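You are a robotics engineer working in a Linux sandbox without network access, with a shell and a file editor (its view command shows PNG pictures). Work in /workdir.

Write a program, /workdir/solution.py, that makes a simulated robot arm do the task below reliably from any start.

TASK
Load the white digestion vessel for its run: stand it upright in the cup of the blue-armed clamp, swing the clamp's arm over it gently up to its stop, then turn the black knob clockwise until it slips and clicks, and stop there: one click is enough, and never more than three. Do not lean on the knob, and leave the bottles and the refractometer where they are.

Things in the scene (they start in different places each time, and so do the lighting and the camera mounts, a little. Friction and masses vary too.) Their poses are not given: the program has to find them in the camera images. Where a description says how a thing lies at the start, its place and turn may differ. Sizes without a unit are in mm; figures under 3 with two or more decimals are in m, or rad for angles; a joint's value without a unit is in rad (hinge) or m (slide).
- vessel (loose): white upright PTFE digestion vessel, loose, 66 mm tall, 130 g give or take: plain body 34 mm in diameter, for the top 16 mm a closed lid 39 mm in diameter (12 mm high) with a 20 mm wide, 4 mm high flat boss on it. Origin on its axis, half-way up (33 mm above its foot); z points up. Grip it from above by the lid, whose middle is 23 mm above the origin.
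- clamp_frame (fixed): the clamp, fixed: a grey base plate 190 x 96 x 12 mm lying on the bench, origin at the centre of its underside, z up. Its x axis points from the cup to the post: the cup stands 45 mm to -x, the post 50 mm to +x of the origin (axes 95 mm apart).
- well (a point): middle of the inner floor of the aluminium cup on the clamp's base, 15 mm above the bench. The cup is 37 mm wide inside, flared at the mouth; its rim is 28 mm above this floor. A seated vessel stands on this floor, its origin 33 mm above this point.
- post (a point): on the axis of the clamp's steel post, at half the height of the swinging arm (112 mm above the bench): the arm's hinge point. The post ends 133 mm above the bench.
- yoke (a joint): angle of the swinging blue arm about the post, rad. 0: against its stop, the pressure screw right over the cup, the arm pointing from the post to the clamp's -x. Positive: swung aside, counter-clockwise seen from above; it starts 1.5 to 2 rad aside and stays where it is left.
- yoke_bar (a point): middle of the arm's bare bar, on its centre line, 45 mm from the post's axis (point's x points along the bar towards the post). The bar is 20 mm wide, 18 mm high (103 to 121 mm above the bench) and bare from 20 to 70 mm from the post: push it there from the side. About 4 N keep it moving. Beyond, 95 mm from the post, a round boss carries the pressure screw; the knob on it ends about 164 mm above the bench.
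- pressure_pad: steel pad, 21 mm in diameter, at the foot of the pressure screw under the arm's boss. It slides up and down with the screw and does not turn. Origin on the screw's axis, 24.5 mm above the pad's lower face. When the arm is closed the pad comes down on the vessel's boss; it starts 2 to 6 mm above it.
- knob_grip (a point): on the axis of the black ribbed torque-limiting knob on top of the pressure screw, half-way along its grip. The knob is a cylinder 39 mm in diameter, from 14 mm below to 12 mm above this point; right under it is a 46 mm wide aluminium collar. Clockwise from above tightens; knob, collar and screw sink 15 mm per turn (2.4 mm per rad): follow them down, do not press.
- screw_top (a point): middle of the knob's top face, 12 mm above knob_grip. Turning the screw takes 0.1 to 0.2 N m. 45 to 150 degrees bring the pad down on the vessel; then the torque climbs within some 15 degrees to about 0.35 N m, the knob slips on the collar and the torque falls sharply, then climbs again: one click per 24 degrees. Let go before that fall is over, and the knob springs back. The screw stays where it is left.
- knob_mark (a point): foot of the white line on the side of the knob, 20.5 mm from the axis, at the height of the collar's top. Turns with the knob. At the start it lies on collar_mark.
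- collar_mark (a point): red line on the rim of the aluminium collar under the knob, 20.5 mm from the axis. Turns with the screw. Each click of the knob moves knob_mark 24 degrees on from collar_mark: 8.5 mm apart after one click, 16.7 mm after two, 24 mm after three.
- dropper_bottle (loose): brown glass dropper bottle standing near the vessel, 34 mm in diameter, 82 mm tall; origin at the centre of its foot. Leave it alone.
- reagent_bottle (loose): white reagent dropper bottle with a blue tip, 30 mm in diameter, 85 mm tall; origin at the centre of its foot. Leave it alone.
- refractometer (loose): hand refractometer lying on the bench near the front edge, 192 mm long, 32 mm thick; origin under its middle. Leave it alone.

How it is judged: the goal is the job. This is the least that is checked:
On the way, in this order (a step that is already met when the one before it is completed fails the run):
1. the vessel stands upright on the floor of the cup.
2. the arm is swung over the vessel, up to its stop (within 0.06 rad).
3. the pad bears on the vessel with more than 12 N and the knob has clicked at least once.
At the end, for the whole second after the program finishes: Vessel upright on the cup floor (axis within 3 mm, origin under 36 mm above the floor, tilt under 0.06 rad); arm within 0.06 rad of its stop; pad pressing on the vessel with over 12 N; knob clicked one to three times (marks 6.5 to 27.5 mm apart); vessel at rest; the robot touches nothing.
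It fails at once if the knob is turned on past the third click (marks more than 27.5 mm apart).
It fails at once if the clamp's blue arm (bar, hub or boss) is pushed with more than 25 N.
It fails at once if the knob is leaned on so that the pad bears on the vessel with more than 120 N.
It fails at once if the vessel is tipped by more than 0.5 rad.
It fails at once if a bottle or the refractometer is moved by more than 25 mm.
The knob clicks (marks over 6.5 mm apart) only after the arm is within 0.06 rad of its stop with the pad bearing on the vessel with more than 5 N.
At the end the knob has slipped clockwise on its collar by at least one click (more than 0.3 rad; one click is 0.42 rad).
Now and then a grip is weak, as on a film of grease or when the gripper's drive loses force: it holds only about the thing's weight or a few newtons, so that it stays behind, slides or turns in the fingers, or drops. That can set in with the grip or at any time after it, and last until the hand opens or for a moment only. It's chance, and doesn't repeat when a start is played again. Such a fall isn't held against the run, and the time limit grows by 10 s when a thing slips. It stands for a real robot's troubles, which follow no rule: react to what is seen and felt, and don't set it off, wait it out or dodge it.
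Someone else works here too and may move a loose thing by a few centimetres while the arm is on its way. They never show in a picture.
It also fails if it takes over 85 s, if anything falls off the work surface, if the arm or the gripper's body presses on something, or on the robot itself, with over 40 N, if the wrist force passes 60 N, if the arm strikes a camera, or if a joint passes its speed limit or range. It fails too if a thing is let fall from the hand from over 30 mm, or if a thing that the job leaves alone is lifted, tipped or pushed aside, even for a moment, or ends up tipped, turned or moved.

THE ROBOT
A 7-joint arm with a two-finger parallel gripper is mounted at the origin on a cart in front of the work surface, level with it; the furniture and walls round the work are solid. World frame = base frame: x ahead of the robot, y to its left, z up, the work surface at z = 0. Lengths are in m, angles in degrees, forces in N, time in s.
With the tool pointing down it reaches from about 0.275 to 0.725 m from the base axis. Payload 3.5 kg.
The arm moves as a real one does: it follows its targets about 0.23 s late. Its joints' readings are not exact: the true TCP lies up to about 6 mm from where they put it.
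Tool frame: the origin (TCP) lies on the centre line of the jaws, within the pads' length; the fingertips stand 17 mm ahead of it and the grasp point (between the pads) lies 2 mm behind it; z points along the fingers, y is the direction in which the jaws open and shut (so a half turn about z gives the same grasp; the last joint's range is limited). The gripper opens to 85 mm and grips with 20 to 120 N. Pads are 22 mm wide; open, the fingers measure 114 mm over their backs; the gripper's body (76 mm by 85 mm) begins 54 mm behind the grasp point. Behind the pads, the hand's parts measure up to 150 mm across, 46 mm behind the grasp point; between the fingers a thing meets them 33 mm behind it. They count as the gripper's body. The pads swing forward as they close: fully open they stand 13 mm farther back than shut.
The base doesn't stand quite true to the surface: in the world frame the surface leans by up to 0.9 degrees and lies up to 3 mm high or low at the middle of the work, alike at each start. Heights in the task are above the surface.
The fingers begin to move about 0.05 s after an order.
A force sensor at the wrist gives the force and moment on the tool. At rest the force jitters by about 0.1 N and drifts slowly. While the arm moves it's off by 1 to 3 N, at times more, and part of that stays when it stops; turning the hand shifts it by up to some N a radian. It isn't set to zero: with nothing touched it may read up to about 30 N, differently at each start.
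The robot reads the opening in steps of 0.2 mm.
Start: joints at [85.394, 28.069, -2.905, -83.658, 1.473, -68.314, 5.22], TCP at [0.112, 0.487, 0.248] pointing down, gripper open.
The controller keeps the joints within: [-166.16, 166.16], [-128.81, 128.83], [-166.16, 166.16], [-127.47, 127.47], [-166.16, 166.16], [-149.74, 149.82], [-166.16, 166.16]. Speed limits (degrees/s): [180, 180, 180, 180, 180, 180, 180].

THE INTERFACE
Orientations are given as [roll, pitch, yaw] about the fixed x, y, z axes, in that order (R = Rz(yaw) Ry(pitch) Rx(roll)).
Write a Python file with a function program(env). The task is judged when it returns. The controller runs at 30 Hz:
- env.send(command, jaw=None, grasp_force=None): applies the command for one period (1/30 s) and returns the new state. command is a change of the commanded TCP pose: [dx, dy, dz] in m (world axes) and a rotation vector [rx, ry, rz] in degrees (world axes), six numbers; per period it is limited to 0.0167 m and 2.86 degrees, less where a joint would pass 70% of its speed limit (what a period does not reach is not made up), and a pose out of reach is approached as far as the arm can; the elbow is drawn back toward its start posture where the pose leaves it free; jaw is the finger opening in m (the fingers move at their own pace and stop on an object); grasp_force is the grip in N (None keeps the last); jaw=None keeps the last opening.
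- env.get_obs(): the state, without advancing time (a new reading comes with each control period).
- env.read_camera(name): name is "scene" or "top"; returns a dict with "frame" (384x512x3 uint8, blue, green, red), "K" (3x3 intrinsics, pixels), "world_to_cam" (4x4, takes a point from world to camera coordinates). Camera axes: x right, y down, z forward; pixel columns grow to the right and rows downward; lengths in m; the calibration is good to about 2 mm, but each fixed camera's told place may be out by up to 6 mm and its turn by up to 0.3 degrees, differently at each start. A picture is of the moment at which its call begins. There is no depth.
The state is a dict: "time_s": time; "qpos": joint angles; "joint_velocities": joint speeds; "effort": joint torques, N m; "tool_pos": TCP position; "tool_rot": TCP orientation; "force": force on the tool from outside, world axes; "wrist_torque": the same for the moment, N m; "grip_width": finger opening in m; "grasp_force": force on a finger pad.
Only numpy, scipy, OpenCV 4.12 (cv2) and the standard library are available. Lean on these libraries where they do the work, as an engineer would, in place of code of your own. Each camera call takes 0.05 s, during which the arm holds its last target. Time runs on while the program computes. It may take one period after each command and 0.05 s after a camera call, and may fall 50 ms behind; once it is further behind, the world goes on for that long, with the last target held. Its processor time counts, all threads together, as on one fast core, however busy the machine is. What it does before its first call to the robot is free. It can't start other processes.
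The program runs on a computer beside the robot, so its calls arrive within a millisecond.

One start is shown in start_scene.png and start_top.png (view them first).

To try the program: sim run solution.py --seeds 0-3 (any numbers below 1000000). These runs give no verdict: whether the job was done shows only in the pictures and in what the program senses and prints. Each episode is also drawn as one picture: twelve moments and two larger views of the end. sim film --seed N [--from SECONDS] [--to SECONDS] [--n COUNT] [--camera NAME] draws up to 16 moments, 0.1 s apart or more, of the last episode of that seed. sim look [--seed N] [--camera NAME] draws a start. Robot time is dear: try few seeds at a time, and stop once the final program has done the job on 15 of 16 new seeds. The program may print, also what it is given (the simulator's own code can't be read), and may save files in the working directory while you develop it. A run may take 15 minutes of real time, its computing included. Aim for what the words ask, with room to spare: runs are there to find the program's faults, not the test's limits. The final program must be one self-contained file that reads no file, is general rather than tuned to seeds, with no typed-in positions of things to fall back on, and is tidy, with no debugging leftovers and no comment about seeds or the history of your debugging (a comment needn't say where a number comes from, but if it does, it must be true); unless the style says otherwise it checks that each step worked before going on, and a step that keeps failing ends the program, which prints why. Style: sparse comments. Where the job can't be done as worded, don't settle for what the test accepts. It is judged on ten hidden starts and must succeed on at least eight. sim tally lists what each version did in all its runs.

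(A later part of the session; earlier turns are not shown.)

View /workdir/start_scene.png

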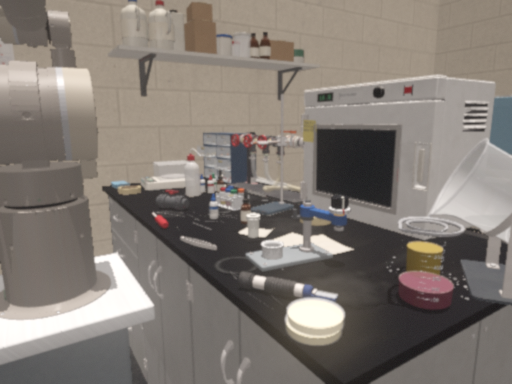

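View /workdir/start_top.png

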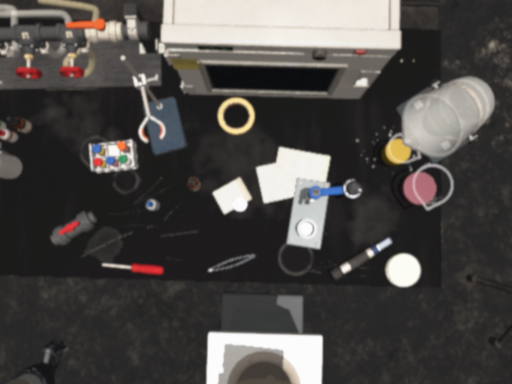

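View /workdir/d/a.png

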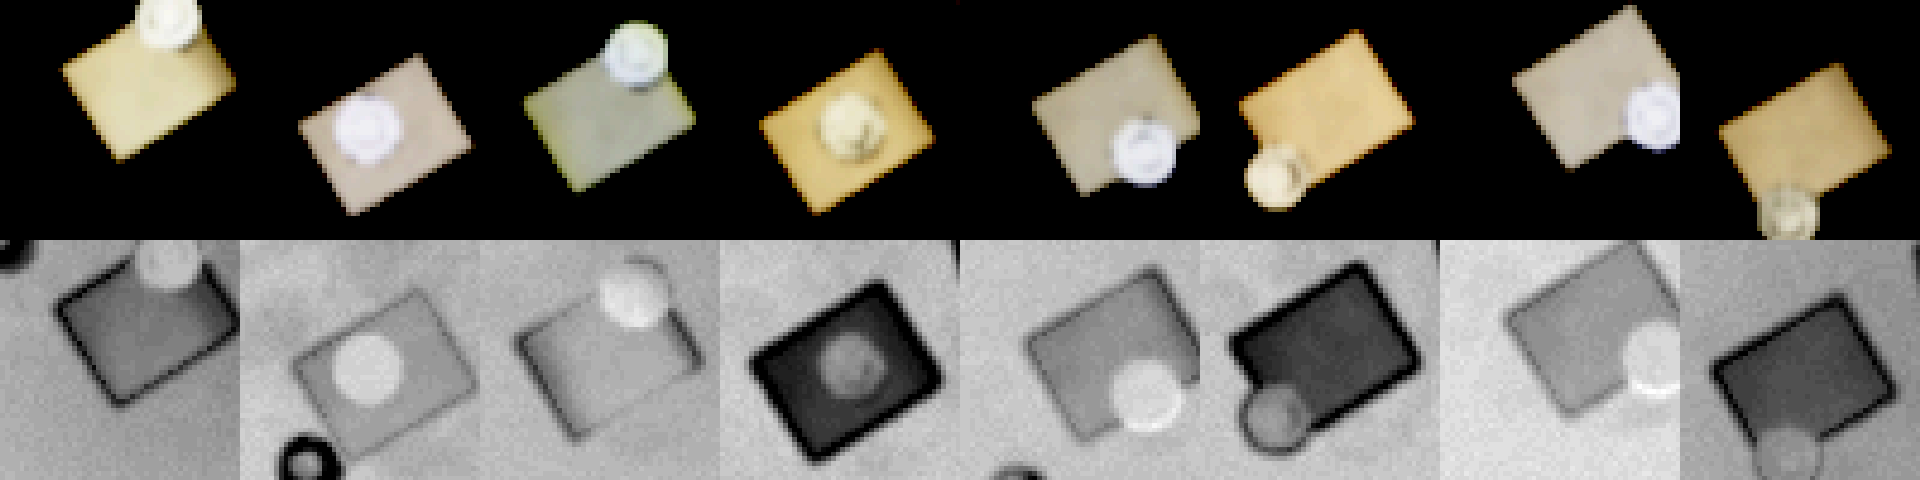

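```bash
cd /workdir; cat > p_vis.py <<'E'
"""Loads the digestion vessel into its clamp, closes the arm and tightens the knob to one click."""
import cv2
import numpy as np
from scipy.ndimage import map_coordinates
from scipy.optimize import least_squares, minimize
from scipy.spatial.transform import Rotation

cv2.setNumThreads(1)

DT = 1 / 30
REACH = (0.25, 0.75)

# Sizes and heights above the bench, m.
LID_R, LID_TOP, LID_MID, VESSEL_H = 0.0195, 0.062, 0.056, 0.066
PLATE_TOP, CUP_FLOOR, CUP_RIM = 0.012, 0.015, 0.043
CUP_R, HUB_R = 0.025, 0.016
ARM_LEN, BAR_TOP, BAR_W = 0.095, 0.121, 0.020
KNOB_TOP, KNOB_R = 0.164, 0.0195
BOTTLE_R, BOTTLE_H = 0.017, 0.085


class Failure(Exception):
    pass


def unit(angle):
    return np.stack([np.cos(angle), np.sin(angle)], -1)


def heading(v):
    return np.arctan2(v[1], v[0])


def wrap(angle, period=2 * np.pi):
    return (angle + period / 2) % period - period / 2


def at(xy, z):
    xy = np.asarray(xy, float)
    return np.concatenate([xy, np.full(xy.shape[:-1] + (1,), z)], -1)


# ---------------------------------------------------------------- vision

class Picture:
    def __init__(self, shot):
        self.image = shot["frame"].astype(np.float32)
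        self.P = np.asarray(shot["K"]) @ np.asarray(shot["world_to_cam"])[:3]

    def project(self, points):
        h = points @ self.P[:, :3].T + self.P[:, 3]
        return h[..., :2] / h[..., 2:]

    def sample(self, points, image=None):
        image = self.image if image is None else image
        uv = self.project(points)[..., ::-1].reshape(-1, 2).T
        layers = np.atleast_3d(image).transpose(2, 0, 1)
        values = np.stack([map_coordinates(c, uv, order=1, mode="nearest") for c in layers], -1)
        return values.reshape(points.shape[:-1] + image.shape[2:])


class Plan:
    """The picture redrawn to scale on a level plane: rows run along x, columns along y."""
    RES = 0.0015

    def __init__(self, picture, z, low=(0.2, -0.5), high=(REACH[1], 0.5)):
        self.low = np.array(low)
        rows, cols = np.ceil((np.array(high) - self.low) / self.RES).astype(int)
        to_world = np.array([[0, self.RES, low[0]], [self.RES, 0, low[1]], [0, 0, z], [0, 0, 1]])
        self.image = cv2.warpPerspective(picture.image, picture.P @ to_world, (cols, rows),
                                         flags=cv2.INTER_CUBIC | cv2.WARP_INVERSE_MAP)
        self.xy = self.low + self.RES * np.moveaxis(np.indices((rows, cols), np.float32), 0, -1)
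        radius = self.distance((0, 0))
        self.in_reach = (radius > REACH[0]) & (radius < REACH[1])

    def distance(self, xy):
        return np.hypot(self.xy[..., 0] - xy[0], self.xy[..., 1] - xy[1])

    def ring(self, inner, outer):
        n = int(outer / self.RES) + 1
        offset = self.RES * np.mgrid[-n:n + 1, -n:n + 1]
        r = np.hypot(*offset)
        return ((r >= inner) & (r <= outer)).astype(np.float32), offset / np.maximum(r, 1e-9)

    def mean(self, layer, inner, outer):
        ring, _ = self.ring(inner, outer)
        return cv2.filter2D(layer.astype(np.float32), -1, ring / ring.sum())

    def roundness(self, layer, radius):
        """Near 1 at the centre of a disc brighter than its surround, however faint its edge."""
        grad = [cv2.Sobel(layer, -1, 0, 1) / 8, cv2.Sobel(layer, -1, 1, 0) / 8]
        size = np.hypot(*grad) + 0.4
        ring, outward = self.ring(radius - 0.002, radius + 0.002)
        return -sum(cv2.filter2D(g / size, -1, (ring * o / ring.sum()).astype(np.float32))
                    for g, o in zip(grad, outward))

    def best(self, score):
        i = np.unravel_index(np.argmax(score), score.shape)
        return self.xy[i].astype(float), float(score[i])


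def blueness(image):
    b, g, r = np.moveaxis(image, -1, 0)
    return np.clip((b - r - 25) / 60, 0, 1) * (b > g + 15)


def fit_circle(picture, layer, centre, radius, z):
    """Centre and radius of a bright disc, from its steepest edge along each spoke."""
    spokes = unit(np.linspace(0, 2 * np.pi, 48, endpoint=False))
    steps = radius + np.arange(-0.006, 0.0061, 0.0005)
    for _ in range(2):
        profile = picture.sample(at(centre + spokes[:, None] * steps[:, None], z), layer)
        drop = np.clip(profile[:, :-2] - profile[:, 2:], 0, None) ** 3 + 1e-9
        edge = centre + spokes * (drop @ steps[1:-1] / drop.sum(1))[:, None]
        fit = least_squares(lambda p: np.linalg.norm(edge - p[:2], axis=1) - p[2], [*centre, radius],
                            loss="soft_l1", f_scale=0.0005).x
        centre = fit[:2]
    return centre, fit[2]


def find_arm(top):
    """Axis of the post and heading of the blue arm."""
    plan = Plan(top, BAR_TOP)
    blue = blueness(plan.image).astype(np.float32)
    hubs = (plan.mean(blue, 0.010, 0.014) - plan.mean(blue, 0, 0.005)) * plan.in_reach
    angles = np.radians(np.arange(0, 360, 2.0))
    along, across = np.meshgrid(np.arange(0.024, 0.062, 0.003), [-0.007, 0, 0.007, -0.014, 0.014])
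    weight = np.array([1, 1, 1, -1.5, -1.5]) / 3
    layer = blueness(top.image)

    def bar(post, angle):
        u, v = (unit(angle + turn)[..., None, None, :] for turn in (0, np.pi / 2))
        return top.sample(at(post + along[..., None] * u + across[..., None] * v, BAR_TOP), layer).mean(-1) @ weight

    found = []
    for _ in range(4):
        post, score = plan.best(hubs)
        hubs[plan.distance(post) < 0.012] = 0
        bars = bar(post, angles)
        found.append((min(score, bars.max()), post, angles[bars.argmax()]))
    score, post, angle = max(found, key=lambda f: f[0])
    if score < 0.3:
        raise Failure("cannot see the clamp's blue arm")
    tint = top.image[..., 0] - top.image[..., 2]
    post, _ = fit_circle(top, -tint, post, 0.008, BAR_TOP + 0.006)
    near = angle + np.radians(np.arange(-12, 12.1, 0.5))
    bars = bar(post, near)
    peak = np.clip(bars - 0.7 * bars.max(), 0, None)
    return post, near @ peak / peak.sum()


def find_cup(top, post, arm):
    """Axis of the cup, from the outlines of the base plate and the cup's rim."""
    spokes = unit(np.linspace(0, 2 * np.pi, 40, endpoint=False))
    x, y = np.linspace(-0.045, 0.135, 25), np.linspace(-0.043, 0.043, 15)
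    points = np.vstack([at(np.c_[x, np.full(25, side * 0.048)], PLATE_TOP) for side in (1, -1)]
                       + [at(np.c_[np.full(15, -0.050), y], PLATE_TOP), at(CUP_R * spokes, CUP_RIM)])
    normals = np.vstack([np.tile([0, 1], (50, 1)), np.tile([1, 0], (15, 1)), spokes])

    def fit(pose):
        turn = np.array([unit(pose[2]), unit(pose[2] + np.pi / 2)])
        p = np.c_[pose[:2] + points[:, :2] @ turn, points[:, 2]]
        d = at(0.002 * normals @ turn, 0)
        inside, outside = top.sample(np.stack([p - d, p + d]))
        return np.sqrt(np.linalg.norm(inside - outside, axis=1)).mean()

    poses = [np.r_[post + ARM_LEN * unit(a), a + np.pi] for a in arm - np.arange(1.3, 2.2, 0.015)]
    start = max(poses, key=fit)
    simplex = start + np.vstack([np.zeros(3), np.diag([0.002, 0.002, 0.02])])
    best = minimize(lambda p: -fit(p), start, method="Nelder-Mead",
                    options=dict(initial_simplex=simplex, xatol=1e-4, fatol=1e-2))
    cup = best.x[:2]
    if -best.fun < 4 or abs(np.linalg.norm(post - cup) - ARM_LEN) > 0.006:
        raise Failure("cannot see the clamp's cup")
    return cup, best.x[2], -best.fun


def find_vessel(top, cup, near=None):
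    """Axis of the vessel if it is seen standing on the bench, else None."""
    plan = Plan(top, LID_TOP) if near is None else Plan(top, LID_TOP, near - 0.15, near + 0.15)
    layer = np.ascontiguousarray(plan.image[..., 0])
    darkest = cv2.erode(plan.image.min(2), plan.ring(0, LID_R - 0.005)[0].astype(np.uint8))
    white = darkest > 0.75 * np.percentile(top.image[..., 0], 99.5)
    xy, score = plan.best(plan.roundness(layer, LID_R) * white * plan.in_reach * (plan.distance(cup) > 0.05))
    if score < 0.7:
        return None, score, 0
    xy, radius = fit_circle(top, top.image[..., 0], xy, LID_R, LID_TOP)
    return xy, score, radius


def find_bottles(top, post):
    """Axes of the brown bottle and the blue-tipped one."""
    plan = Plan(top, 0.060)
    b, g, r = np.moveaxis(plan.image, -1, 0)
    brown = np.clip((r - g) / (r + 20) - 0.08, 0, 0.2) * (r < 170) * (g >= b - 3)
    first = plan.best((plan.mean(brown, 0.009, 0.016) - 2 * plan.mean(brown, 0.021, 0.026)
                       - plan.mean(brown, 0, 0.005)) * plan.in_reach)
    plan = Plan(top, 0.075)
    blue = blueness(plan.image)
    collar = np.clip(plan.image.min(2) / 120, 0, 1)
    second = plan.best((plan.mean(blue, 0, 0.005) - 3 * plan.mean(blue, 0.010, 0.030))
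                       * plan.mean(collar, 0.008, 0.013) * plan.in_reach)
    return first, second
E
cat > tv.py <<'E'
import pickle,time,glob
from p_vis import *
np.set_printoptions(precision=4,suppress=True)
ref=pickle.load(open('d/s3.pkl','rb'))['top'][0]
A=[]
for s in list(range(8))+list(range(10,70)):
    shot=pickle.load(open(f'd/s{s}.pkl','rb'))['top'][0] if s<8 else dict(ref,frame=cv2.imread(f'L/t{s}.png'))
    top=Picture(shot); t=time.time()
    try:
        post,arm=find_arm(top); cup,yaw,sc=find_cup(top,post,arm)
    except Failure as e: print(s,e); continue
    v,vs,vr=find_vessel(top,cup); b=find_bottles(top,post)
    print(s,cup,'L%.1f dyaw%.1f arm%.2f sc%.1f'%(1e3*np.linalg.norm(post-cup),np.degrees(wrap(yaw-heading(post-cup))),wrap(arm-heading(cup-post)),sc),v,'%.2f %.1f'%(vs,vr*1e3),'b %.3f %.2f'%(b[0][1],b[1][1]),'d %.0f %.0f'%tuple(1e3*np.linalg.norm(v-x[0]) for x in b) if v is not None else '','t%.2f'%(time.time()-t))
    im=cv2.resize(shot['frame'],None,fx=2,fy=2,interpolation=cv2.INTER_CUBIC)
    def circ(c,r,z,col):
        p=(top.project(at(c+r*unit(np.linspace(0,6.28,30)),z))+.5)*2-.5
        cv2.polylines(im,[np.round(p*16).astype(np.int32)],True,col,1,cv2.LINE_AA,4)
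    circ(post,.016,.121,(0,255,0));circ(cup,.025,.043,(0,0,255));circ(post+.095*unit(arm),.0195,.164,(0,255,0))
    if v is not None: circ(v,.0195,.062,(0,0,255))
    circ(b[0][0],.02,.06,(0,255,255));circ(b[1][0],.02,.07,(255,0,255))
    A.append(cv2.resize(im[240:560,230:800],None,fx=.7,fy=.7,interpolation=cv2.INTER_AREA))
A+= [A[0]*0]*(70-len(A))
for k in range(2): cv2.imwrite(f'd/M{k}.png',np.vstack([np.hstack(A[i:i+5]) for i in range(35*k,35*k+35,5)]))
E
python3 tv.py
```

View /workdir/d/M0.png

```text
0 [0.452  0.0369] L94.3 dyaw0.5 arm1.62 sc8.1 [0.4096 0.2644] 0.99 21.3 b 0.117 0.86 d 100 148 t0.37
1 [ 0.5537 -0.041 ] L95.4 dyaw0.8 arm1.90 sc8.0 [0.5666 0.2096] 0.99 20.8 b 0.139 0.78 d 145 81 t0.34
2 [ 0.5466 -0.0662] L96.9 dyaw1.0 arm1.78 sc7.9 [0.473  0.1165] 0.97 20.7 b 0.106 0.80 d 178 92 t0.32
3 [ 0.4824 -0.0602] L92.5 dyaw0.3 arm1.99 sc7.3 [0.5626 0.1744] 0.98 21.4 b 0.100 0.97 d 67 89 t0.34
4 [0.5349 0.0252] L94.0 dyaw0.6 arm1.97 sc6.9 [0.4287 0.1018] 0.99 20.9 b 0.123 0.98 d 233 172 t0.34
5 [ 0.4786 -0.1178] L93.4 dyaw1.2 arm1.66 sc8.5 [0.6047 0.0996] 0.99 21.1 b 0.149 0.89 d 150 206 t0.31
6 [ 0.4524 -0.0208] L95.8 dyaw0.7 arm1.57 sc7.8 [0.5609 0.2121] 0.99 21.2 b 0.107 0.98 d 132 90 t0.32
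7 [ 0.4223 -0.1509] L94.7 dyaw1.0 arm1.83 sc9.0 [0.5249 0.2918] 0.99 21.1 b 0.131 0.93 d 123 108 t0.32
10 [ 0.5412 -0.0187] L94.5 dyaw2.0 arm1.65 sc7.8 [0.5878 0.2017] 0.98 20.8 b 0.097 0.76 d 157 146 t0.34
11 cannot see the clamp's cup
12 [ 0.5003 -0.0881] L97.3 dyaw1.4 arm1.98 sc8.0 [0.3941 0.2452] 0.99 21.1 b 0.118 0.90 d 114 203 t0.31
13 [ 0.5181 -0.1584] L97.6 dyaw0.2 arm2.00 sc8.1 [0.5757 0.0852] 0.94 20.4 b 0.078 0.80 d 99 226 t0.32
14 [ 0.437  -0.0628] L96.4 dyaw0.8 arm1.78 sc8.4 [0.4261 0.3133] 0.98 21.5 b 0.109 0.92 d 76 168 t0.37
15 [ 0.5178 -0.1512] L100.3 dyaw0.1 arm1.74 sc7.9 [0.5023 0.2898] 0.98 21.2 b 0.102 0.83 d 170 62 t0.33
16 [ 0.558  -0.0093] L97.6 dyaw0.2 arm1.67 sc8.1 [0.4497 0.1924] 0.99 21.2 b 0.110 0.94 d 121 116 t0.33
17 [ 0.448  -0.1387] L98.6 dyaw1.5 arm1.61 sc8.3 [0.5804 0.26  ] 0.98 21.2 b 0.104 0.64 d 124 72 t0.35
18 [ 0.5425 -0.0899] L95.7 dyaw-0.2 arm1.82 sc7.3 [0.5286 0.3016] 0.99 20.9 b 0.128 0.84 d 180 110 t0.36
19 [ 0.4132 -0.1409] L96.2 dyaw0.4 arm1.93 sc8.7 [0.4515 0.1108] 0.98 20.6 b 0.100 0.78 d 103 362 t0.33
20 [ 0.404  -0.0864] L92.1 dyaw2.0 arm1.88 sc8.4 [0.4546 0.1646] 0.99 21.0 b 0.100 0.94 d 173 66 t0.34
21 [ 0.4712 -0.0805] L98.0 dyaw0.7 arm1.84 sc8.5 [0.4763 0.2213] 0.99 20.9 b 0.075 0.83 d 111 81 t0.35
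22 [ 0.512  -0.0849] L96.2 dyaw1.0 arm1.58 sc6.7 [0.5104 0.1099] 0.87 19.8 b 0.147 0.91 d 67 160 t0.32
23 [ 0.5672 -0.0468] L95.2 dyaw2.5 arm1.85 sc8.0 [0.4377 0.3428] 0.99 21.0 b 0.138 0.76 d 131 167 t0.36
24 [ 0.5459 -0.1626] L97.8 dyaw0.8 arm1.74 sc8.0 [0.5746 0.1853] 0.99 21.2 b 0.113 0.97 d 65 100 t0.35
25 [ 0.4974 -0.1194] L96.1 dyaw2.2 arm1.60 sc7.6 [0.4577 0.1646] 0.99 20.9 b 0.102 0.89 d 150 62 t0.35
26 [ 0.4942 -0.0377] L96.7 dyaw0.2 arm1.86 sc7.5 [0.5268 0.2383] 0.99 21.1 b 0.093 0.93 d 103 69 t0.30
27 [ 0.4675 -0.1285] L96.4 dyaw1.3 arm1.96 sc8.7 [0.5864 0.3051] 0.99 21.0 b 0.107 0.79 d 100 66 t0.28
28 cannot see the clamp's cup
29 [ 0.4227 -0.0339] L97.0 dyaw0.2 arm1.70 sc8.3 [0.4264 0.2443] 0.99 21.1 b 0.156 0.77 d 126 255 t0.30
30 [ 0.4194 -0.113 ] L97.5 dyaw0.5 arm1.82 sc8.9 [0.418  0.1345] 0.99 20.9 b 0.093 0.84 d 208 174 t0.31
31 [ 0.4788 -0.106 ] L98.1 dyaw2.4 arm1.85 sc9.0 [0.5515 0.3378] 0.99 21.2 b 0.110 0.86 d 150 176 t0.31
32 [ 0.4375 -0.1456] L97.9 dyaw1.7 arm1.83 sc8.9 [0.5518 0.1768] 0.99 21.1 b 0.117 0.95 d 129 65 t0.30
33 [ 0.4962 -0.0968] L98.7 dyaw0.1 arm1.89 sc7.7 [0.5343 0.1226] 0.96 20.4 b 0.110 0.99 d 177 100 t0.27
34 [ 0.4963 -0.0243] L97.1 dyaw1.2 arm2.01 sc7.8 [0.5511 0.1888] 0.99 21.1 b 0.110 0.82 d 145 68 t0.37
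35 [ 0.4881 -0.1927] L96.3 dyaw1.8 arm1.60 sc7.9 [0.5545 0.0918] 0.94 20.0 b 0.086 0.81 d 322 181 t0.37
36 cannot see the clamp's cup
37 [ 0.5283 -0.1113] L97.9 dyaw1.6 arm1.83 sc6.7 [0.6226 0.0918] 0.99 21.0 b 0.145 0.86 d 206 212 t0.35
38 cannot see the clamp's cup
39 [ 0.4999 -0.13  ] L95.1 dyaw0.0 arm1.63 sc8.1 [0.5897 0.1203] 0.98 21.2 b 0.102 0.94 d 133 160 t0.25
40 cannot see the clamp's cup
41 [ 0.4298 -0.1261] L100.3 dyaw1.3 arm1.89 sc7.9 [0.4027 0.2128] 0.99 21.3 b 0.069 0.76 d 100 298 t0.31
42 cannot see the clamp's cup
43 [ 0.4835 -0.1068] L92.9 dyaw1.9 arm2.01 sc8.3 [0.3585 0.2421] 0.99 21.2 b 0.137 0.81 d 222 154 t0.33
44 [ 0.4951 -0.161 ] L98.1 dyaw0.2 arm1.91 sc8.3 [0.5692 0.2426] 0.99 21.1 b 0.114 0.82 d 69 128 t0.36
45 [ 0.4978 -0.0876] L99.7 dyaw1.5 arm1.58 sc8.2 [ 0.5812 -0.1335] 0.76 21.1 b 0.112 0.84 d 434 344 t0.38
46 [ 0.5173 -0.0659] L99.0 dyaw0.9 arm1.77 sc7.9 [0.4942 0.1929] 0.99 21.5 b 0.141 0.90 d 66 74 t0.35
47 [ 0.4361 -0.083 ] L100.1 dyaw-0.4 arm1.53 sc8.0 [0.5318 0.2039] 0.99 21.4 b 0.114 0.85 d 117 74 t0.33
48 [ 0.5251 -0.1061] L97.9 dyaw1.6 arm1.91 sc8.1 [0.5551 0.0759] 0.96 20.2 b 0.135 0.81 d 110 360 t0.33
49 [ 0.4661 -0.1128] L95.7 dyaw1.2 arm1.53 sc8.2 [0.4936 0.0756] 0.90 20.1 b 0.087 0.87 d 96 202 t0.32
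50 [ 0.4469 -0.1209] L94.9 dyaw1.4 arm1.70 sc8.3 [0.5457 0.2183] 0.99 21.1 b 0.115 0.85 d 115 98 t0.32
51 [ 0.4671 -0.0749] L95.1 dyaw2.6 arm1.66 sc8.2 [0.4948 0.2884] 0.99 21.5 b 0.133 0.93 d 106 143 t0.34
52 [ 0.4231 -0.1087] L96.6 dyaw1.1 arm1.94 sc8.6 [0.4803 0.1391] 0.88 20.2 b 0.127 0.82 d 123 117 t0.31
53 [ 0.5418 -0.0415] L96.1 dyaw-0.5 arm1.55 sc8.1 [0.5507 0.2736] 0.99 21.0 b 0.105 0.80 d 72 72 t0.28
54 [ 0.4764 -0.1253] L95.2 dyaw1.8 arm1.93 sc8.1 [0.5516 0.1198] 0.94 19.5 b 0.098 0.85 d 149 118 t0.29
55 cannot see the clamp's cup
56 [ 0.4474 -0.0404] L96.8 dyaw1.4 arm1.88 sc8.1 [0.4251 0.1209] 0.99 20.6 b 0.104 0.87 d 226 151 t0.31
57 [ 0.4527 -0.1847] L98.7 dyaw-0.4 arm1.87 sc8.2 [0.5361 0.2298] 0.99 21.3 b 0.107 0.87 d 74 99 t0.33
58 [0.538  0.0486] L93.7 dyaw2.4 arm1.55 sc7.6 [0.5444 0.2091] 0.99 20.8 b 0.086 0.81 d 118 70 t0.35
59 [ 0.4441 -0.039 ] L97.0 dyaw2.5 arm1.59 sc7.5 [0.4828 0.3656] 0.99 21.3 b 0.114 0.91 d 146 179 t0.29
60 [ 0.4411 -0.0827] L99.6 dyaw-0.3 arm1.48 sc8.2 [0.4961 0.3092] 0.98 21.0 b 0.097 0.79 d 145 145 t0.33
61 [ 0.493  -0.0784] L96.2 dyaw0.9 arm1.93 sc7.5 [0.5148 0.0561] 0.92 20.8 b 0.113 0.93 d 197 228 t0.34
62 [ 0.5283 -0.0789] L97.2 dyaw0.2 arm1.68 sc6.1 [0.5019 0.2618] 0.99 21.4 b 0.113 0.93 d 65 100 t0.36
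63 [ 0.5387 -0.0449] L96.1 dyaw0.8 arm1.97 sc7.5 [0.5342 0.2025] 0.99 20.9 b 0.095 0.80 d 93 131 t0.35
64 [ 0.4856 -0.1075] L98.7 dyaw0.2 arm1.92 sc6.9 [0.417  0.3615] 0.99 21.1 b 0.146 0.97 d 255 235 t0.34
65 [ 0.5362 -0.0461] L98.3 dyaw1.2 arm2.03 sc8.2 [0.4246 0.3887] 0.98 21.6 b 0.106 0.94 d 205 249 t0.31
66 [ 0.4213 -0.1519] L94.7 dyaw0.5 arm1.83 sc8.8 [0.4746 0.3897] 0.99 21.1 b 0.128 0.89 d 208 183 t0.36
67 [ 0.4077 -0.0672] L93.5 dyaw-0.7 arm1.64 sc8.6 [0.4512 0.1038] 0.97 20.6 b 0.113 0.85 d 165 64 t0.36
68 [ 0.4918 -0.1134] L95.3 dyaw0.7 arm1.57 sc8.5 [0.4562 0.1212] 0.89 19.5 b 0.093 0.77 d 95 180 t0.31
69 [0.5223 0.0159] L94.9 dyaw0.4 arm1.96 sc7.6 [0.51   0.3966] 0.99 20.8 b 0.085 0.76 d 243 173 t0.32
```

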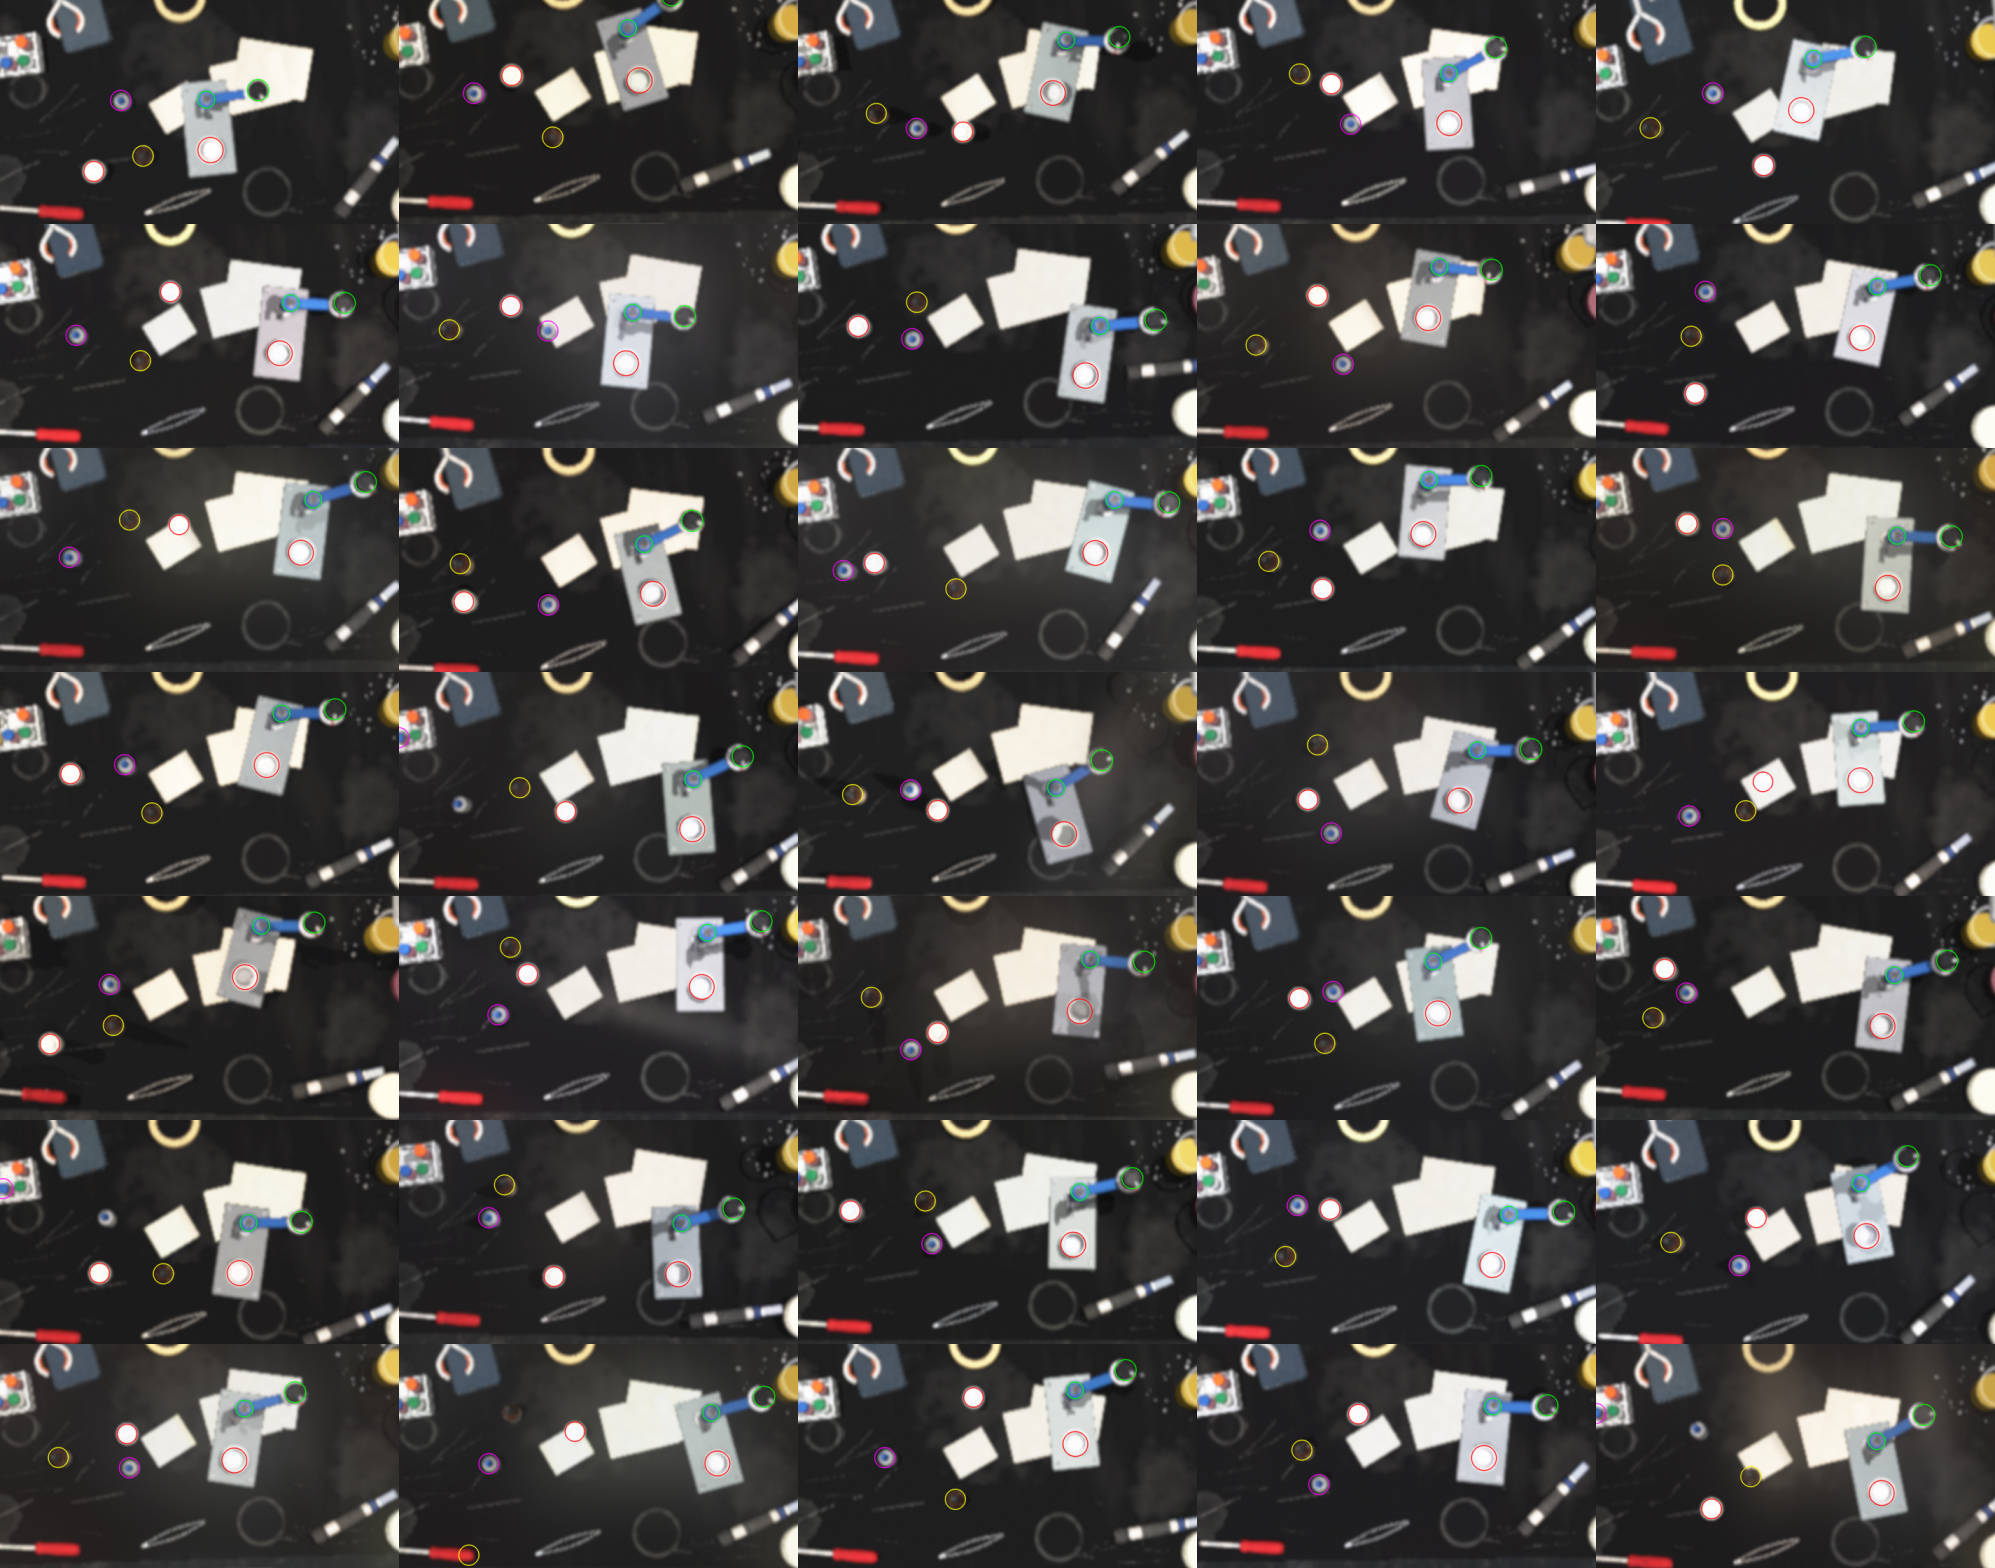

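```bash
cd /workdir; python3 - <<'E'
import re
s=open('p_vis.py').read()
s=s.replace('''        self.P = np''','''        self.light = 255 * (self.image / 255) ** 2.2
        self.P = np''')
s=s.replace("top.sample(np.stack([p - d, p + d]))","top.sample(np.stack([p - d, p + d]), top.light)")
s=s.replace("fit_circle(top, top.image[..., 0], xy","fit_circle(top, top.light[..., 0], xy")
s=s.replace("> 0.006:","> 0.016:")
open('p_vis.py','w').write(s)
E
python3 tv.py | cut -c1-100 | head -34; cat > avg.py <<'E'
import pickle
from p_vis import *
R=[]
for s in range(8):
    top=Picture(pickle.load(open(f'd/s{s}.pkl','rb'))['top'][0])
    post,arm=find_arm(top); cup,yaw,sc=find_cup(top,post,arm)
    g=np.moveaxis(np.mgrid[-.06:.06:.0005,-.06:.06:.0005],0,-1)
    T=np.array([unit(yaw),unit(yaw+np.pi/2)])
    a=top.sample(at(cup+g@T,CUP_RIM)); b=top.sample(at(post+g@np.array([unit(arm),unit(arm+np.pi/2)]),BAR_TOP))
    for im in (a,b):
        for r in (32,50): cv2.circle(im,(120,120),r,(0,0,255),1)
        cv2.line(im,(120,0),(120,240),(0,255,0),1)
    R.append(np.vstack([a,b]))
cv2.imwrite('d/a.png',np.hstack(R))
E
python3 avg.py
```

View /workdir/d/a.png

```text
0 [0.4526 0.037 ] L93.7 dyaw0.5 arm1.62 sc9.0 [0.4097 0.2644] 0.99 20.1 b 0.117 0.86 d 100 148 t0.33
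1 [ 0.5573 -0.0405] L91.8 dyaw0.9 arm1.90 sc8.9 [0.5667 0.2095] 0.99 19.4 b 0.139 0.78 d 145 81 t0.3
2 [ 0.5518 -0.0672] L91.6 dyaw0.8 arm1.78 sc9.0 [0.4733 0.1166] 0.97 19.5 b 0.106 0.80 d 177 92 t0.3
3 [ 0.4831 -0.0602] L91.9 dyaw0.5 arm1.99 sc8.5 [0.5626 0.1743] 0.98 20.2 b 0.100 0.97 d 67 89 t0.31
4 [0.5353 0.0251] L93.6 dyaw-0.1 arm1.97 sc8.2 [0.4287 0.1018] 0.99 19.7 b 0.123 0.98 d 233 171 t0.3
5 [ 0.4799 -0.1182] L92.0 dyaw1.5 arm1.66 sc9.5 [0.6047 0.0995] 0.99 20.0 b 0.149 0.89 d 150 206 t0.
6 [ 0.4549 -0.0223] L93.2 dyaw0.5 arm1.56 sc8.8 [0.5609 0.2121] 0.99 20.0 b 0.107 0.98 d 132 90 t0.3
7 [ 0.425  -0.1521] L91.8 dyaw0.9 arm1.83 sc9.6 [0.5249 0.2918] 0.99 19.9 b 0.131 0.93 d 123 108 t0.
10 [ 0.5415 -0.0187] L94.2 dyaw1.7 arm1.65 sc8.9 [0.5877 0.2017] 0.98 19.6 b 0.097 0.76 d 157 146 t0
11 [ 0.3465 -0.1864] L101.7 dyaw0.5 arm1.78 sc8.5 [0.5657 0.191 ] 0.99 19.8 b 0.127 0.84 d 176 76 t0
12 [ 0.5042 -0.0881] L93.6 dyaw1.9 arm1.99 sc9.1 [0.3941 0.2452] 0.99 19.9 b 0.118 0.90 d 114 203 t0
13 [ 0.5229 -0.1596] L92.8 dyaw0.7 arm2.00 sc9.0 [0.5751 0.0851] 0.94 19.8 b 0.078 0.80 d 100 226 t0
14 [ 0.4375 -0.0635] L96.1 dyaw0.8 arm1.78 sc9.6 [0.4259 0.3131] 0.98 20.2 b 0.109 0.92 d 76 168 t0.
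15 [ 0.5186 -0.1509] L99.6 dyaw0.5 arm1.74 sc9.3 [0.5023 0.2898] 0.98 20.1 b 0.102 0.83 d 170 62 t0.
16 [ 0.5619 -0.0106] L93.7 dyaw-0.1 arm1.66 sc8.8 [0.4497 0.1924] 0.99 19.9 b 0.110 0.94 d 121 116 t
17 [ 0.4495 -0.1378] L97.1 dyaw1.8 arm1.62 sc8.7 [0.5803 0.2599] 0.98 19.8 b 0.104 0.64 d 124 72 t0.
18 [ 0.5429 -0.0898] L95.4 dyaw-0.4 arm1.82 sc8.5 [0.5285 0.3015] 0.99 19.6 b 0.128 0.84 d 180 110 t
19 [ 0.4166 -0.1399] L92.7 dyaw0.5 arm1.94 sc9.0 [0.4518 0.1107] 0.98 19.5 b 0.100 0.78 d 103 362 t0
20 [ 0.4042 -0.0864] L91.9 dyaw1.9 arm1.88 sc8.6 [0.4546 0.1645] 0.99 19.7 b 0.100 0.94 d 173 67 t0.
21 [ 0.4734 -0.0801] L96.0 dyaw1.1 arm1.85 sc9.1 [0.4763 0.2213] 0.99 19.7 b 0.075 0.83 d 111 81 t0.
22 [ 0.5155 -0.0842] L92.7 dyaw0.8 arm1.59 sc7.8 [0.5104 0.1098] 0.87 19.7 b 0.147 0.91 d 67 160 t0.
23 [ 0.5676 -0.0466] L94.8 dyaw2.0 arm1.86 sc9.4 [0.4376 0.3427] 0.99 19.6 b 0.138 0.76 d 131 167 t0
24 [ 0.5466 -0.1618] L97.0 dyaw0.9 arm1.75 sc9.1 [0.5746 0.1852] 0.99 20.0 b 0.113 0.97 d 65 100 t0.
25 [ 0.4979 -0.1193] L95.6 dyaw2.6 arm1.60 sc7.7 [0.4577 0.1646] 0.99 19.6 b 0.102 0.89 d 150 62 t0.
26 [ 0.4945 -0.0376] L96.4 dyaw0.2 arm1.86 sc8.7 [0.5268 0.2383] 0.99 19.9 b 0.093 0.93 d 103 69 t0.
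27 [ 0.4719 -0.1287] L92.0 dyaw1.7 arm1.97 sc8.9 [0.5864 0.3049] 0.99 19.7 b 0.107 0.79 d 100 66 t0.
28 [0.4957 0.0979] L101.0 dyaw0.7 arm1.64 sc9.3 [0.6133 0.2024] 0.99 20.2 b 0.117 0.95 d 81 200 t0.2
29 [ 0.4231 -0.0341] L96.6 dyaw0.5 arm1.70 sc8.8 [0.4263 0.2443] 0.99 19.7 b 0.156 0.77 d 126 255 t0
30 [ 0.4232 -0.1126] L93.7 dyaw0.5 arm1.82 sc9.1 [0.418  0.1345] 0.99 19.6 b 0.093 0.84 d 208 174 t0
31 [ 0.4813 -0.1051] L95.7 dyaw2.9 arm1.86 sc9.6 [0.5515 0.3376] 0.99 19.9 b 0.110 0.86 d 150 176 t0
32 [ 0.4408 -0.1458] L94.6 dyaw2.2 arm1.84 sc9.9 [0.5517 0.1767] 0.99 20.1 b 0.117 0.95 d 129 65 t0.
33 [ 0.5    -0.0964] L94.9 dyaw0.1 arm1.89 sc9.0 [0.5337 0.1223] 0.96 19.6 b 0.110 0.99 d 177 100 t0
34 [ 0.4967 -0.0243] L96.8 dyaw1.2 arm2.01 sc8.8 [0.5511 0.1887] 0.99 19.9 b 0.110 0.82 d 145 68 t0.
35 [ 0.4885 -0.1927] L95.9 dyaw2.1 arm1.60 sc8.6 [0.5539 0.092 ] 0.94 19.3 b 0.086 0.81 d 321 181 t0
[ WARN:0@0.910] global loadsave.cpp:1063 imwrite_ Unsupported depth image for selected encoder is fallbacked to CV_8U.
```

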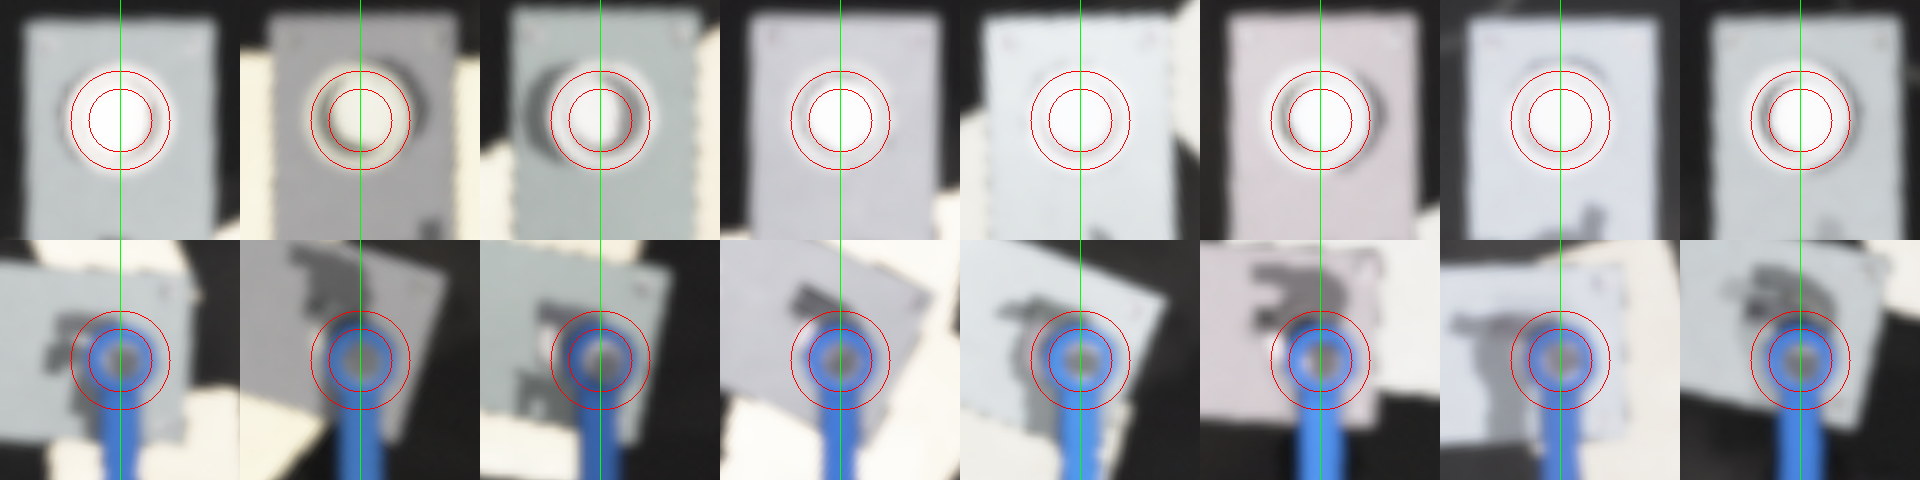

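```bash
cd /workdir; sed -i 's/CUP_R, HUB_R = 0.025, 0.016/CUP_R, HUB_R = 0.028, 0.018/' p_vis.py; python3 tv.py | cut -c1-60 | head -12
cat > e1.py <<'E'
exec(open('/workdir/p_vis.py').read())
import pickle
def down(yaw): return Rotation.from_euler('xyz',[np.pi,0,yaw])
class Arm:
    def __init__(s,env):
        s.env=env; s.o=env.get_obs(); s.p=np.array(s.o['tool_pos']); s.R=Rotation.from_euler('xyz',s.o['tool_rot'],degrees=True); s.yaw=np.radians(s.o['tool_rot'][2]); s.log=[]; s.tag=''
    def step(s,p=None,yaw=None,jaw=None,f=None):
        p=s.p if p is None else p; s.yaw=s.yaw if yaw is None else yaw
        rv=(down(s.yaw)*s.R.inv()).as_rotvec(degrees=True)
        s.o=s.env.send(np.r_[p-s.p,rv],jaw,f); s.p=p.copy(); s.R=down(s.yaw); s.log.append((s.tag,s.p,s.yaw,jaw,s.o))
    def move(s,p,yaw,T):
        p0,y0=s.p,s.yaw;n=int(T*30)
        for i in range(1,n+1):
            u=i/n;u=u*u*(3-2*u); s.step(p0+(p-p0)*u,y0+(yaw-y0)*u)
    def wait(s,T):
        for _ in range(int(T*30)): s.step()
def program(env):
    top=Picture(env.read_camera('top')); post,arm=find_arm(top); cup,cy,_=find_cup(top,post,arm)
    a=Arm(env); print(cup,cy)
    a.tag='go';a.move(at(cup,.25),cy,3);a.wait(.7)
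    shots=[env.read_camera('top'),env.read_camera('scene')]
    a.tag='rot';a.move(a.p,cy+2,2);a.wait(.7);a.move(a.p,cy-1.6,4);a.wait(.7);a.move(a.p,cy,1.5);a.wait(.3)
    a.tag='dn';a.move(at(cup,.06),cy,1.3);a.move(at(cup,.032),cy,.8);a.wait(.5)
    a.tag='touch';f0=a.o['force'].copy()
    for i in range(100):
        a.step(a.p-[0,0,.012/30])
        if a.o['force'][2]-f0[2]>4:break
    a.wait(.5)
    a.tag='up';a.move(a.p+[0,0,.022],cy,.5);a.wait(.6)
    for dy in (0,np.pi/4):
        a.tag='pinch';a.move(a.p,cy+dy,.7);a.wait(.6);f0=a.o['force'].copy();w=.085
        while w>.04:
            w-=.0007;a.step(jaw=w,f=20)
            if np.linalg.norm(a.o['force']-f0)>3:break
        a.wait(.4);a.step(jaw=.085);a.wait(.4)
    pickle.dump((a.log,shots),open('d/e1_%.3f.pkl'%cup[0],'wb'))
E
sim run e1.py --seeds 0-1; ls d pics; python3 -c "import matplotlib; print(matplotlib.__version__)"
```

```text
0 [0.4526 0.0372] L93.6 dyaw0.6 arm1.63 sc9.7 [0.4097 0.2644
1 [ 0.5568 -0.0421] L92.7 dyaw0.8 arm1.88 sc9.1 [0.5667 0.20
2 [ 0.5498 -0.0649] L94.1 dyaw0.9 arm1.80 sc9.5 [0.4733 0.11
3 [ 0.4806 -0.0606] L94.3 dyaw0.4 arm1.99 sc8.7 [0.5626 0.17
4 [0.5354 0.0252] L93.5 dyaw-0.1 arm1.98 sc8.4 [0.4287 0.101
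5 [ 0.4779 -0.12  ] L93.7 dyaw1.3 arm1.64 sc9.8 [0.6047 0.09
6 [ 0.4553 -0.0222] L92.8 dyaw0.5 arm1.56 sc9.2 [0.5609 0.21
7 [ 0.4228 -0.1536] L93.7 dyaw0.7 arm1.81 sc9.8 [0.5249 0.29
10 [ 0.5415 -0.0186] L94.2 dyaw1.7 arm1.66 sc9.4 [0.5877 0.2
11 [ 0.3498 -0.1865] L98.6 dyaw0.5 arm1.79 sc9.1 [0.5657 0.1
12 [ 0.5034 -0.0899] L93.8 dyaw1.6 arm1.97 sc9.2 [0.3941 0.2
13 [ 0.5203 -0.1604] L95.2 dyaw0.6 arm1.98 sc9.8 [0.5751 0.0
seed 0: ran (28.42 s)
  peaks (forces smoothed over 0.04 s; joint_speed as a share of its limit): {'wrist_N': 25.34, 'joint_speed': 0.7}
  printed:
    [0.45259933 0.03722429] 6.384257344915763
seed 1: ran (30.48 s)
  peaks (forces smoothed over 0.04 s; joint_speed as a share of its limit): {'wrist_N': 2.07, 'joint_speed': 0.7}
  printed:
    [ 0.55675514 -0.04211985] 6.570130887901198
seed 0 drawn, picture: /workdir/pics/film_10_0.png
seed 1 drawn, picture: /workdir/pics/film_10_1.png
2 run
d:
M0.png
M1.png
S0.png
S1.png
T0.png
T1.png
a.png
e1_0.453.pkl
e1_0.557.pkl
s0.pkl
s1.pkl
s2.pkl
s3.pkl
s4.pkl
s5.pkl
s6.pkl
s7.pkl

pics:
film_10_0.png
film_10_1.png
look_1.png
look_10.png
look_11.png
look_12.png
look_13.png
look_14.png
look_15.png
look_16.png
look_17.png
look_18.png
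look_19.png
look_2.png
look_20.png
look_21.png
look_22.png
look_23.png
look_24.png
look_25.png
look_26.png
look_27.png
look_28.png
look_29.png
look_3.png
look_30.png
look_31.png
look_32.png
look_33.png
look_34.png
look_35.png
look_36.png
look_37.png
look_38.png
look_39.png
look_4.png
look_40.png
look_41.png
look_42.png
look_43.png
look_44.png
look_45.png
look_46.png
look_47.png
look_48.png
look_49.png
look_5.png
look_50.png
look_51.png
look_52.png
look_53.png
look_54.png
look_55.png
look_56.png
look_57.png
look_58.png
look_59.png
look_6.png
look_60.png
look_61.png
look_62.png
look_7.png
look_8.png
look_9.png
Traceback (most recent call last):
  File "<string>", line 1, in <module>
    import matplotlib; print(matplotlib.__version__)
    ^^^^^^^^^^^^^^^^^
ModuleNotFoundError: No module named 'matplotlib'
```

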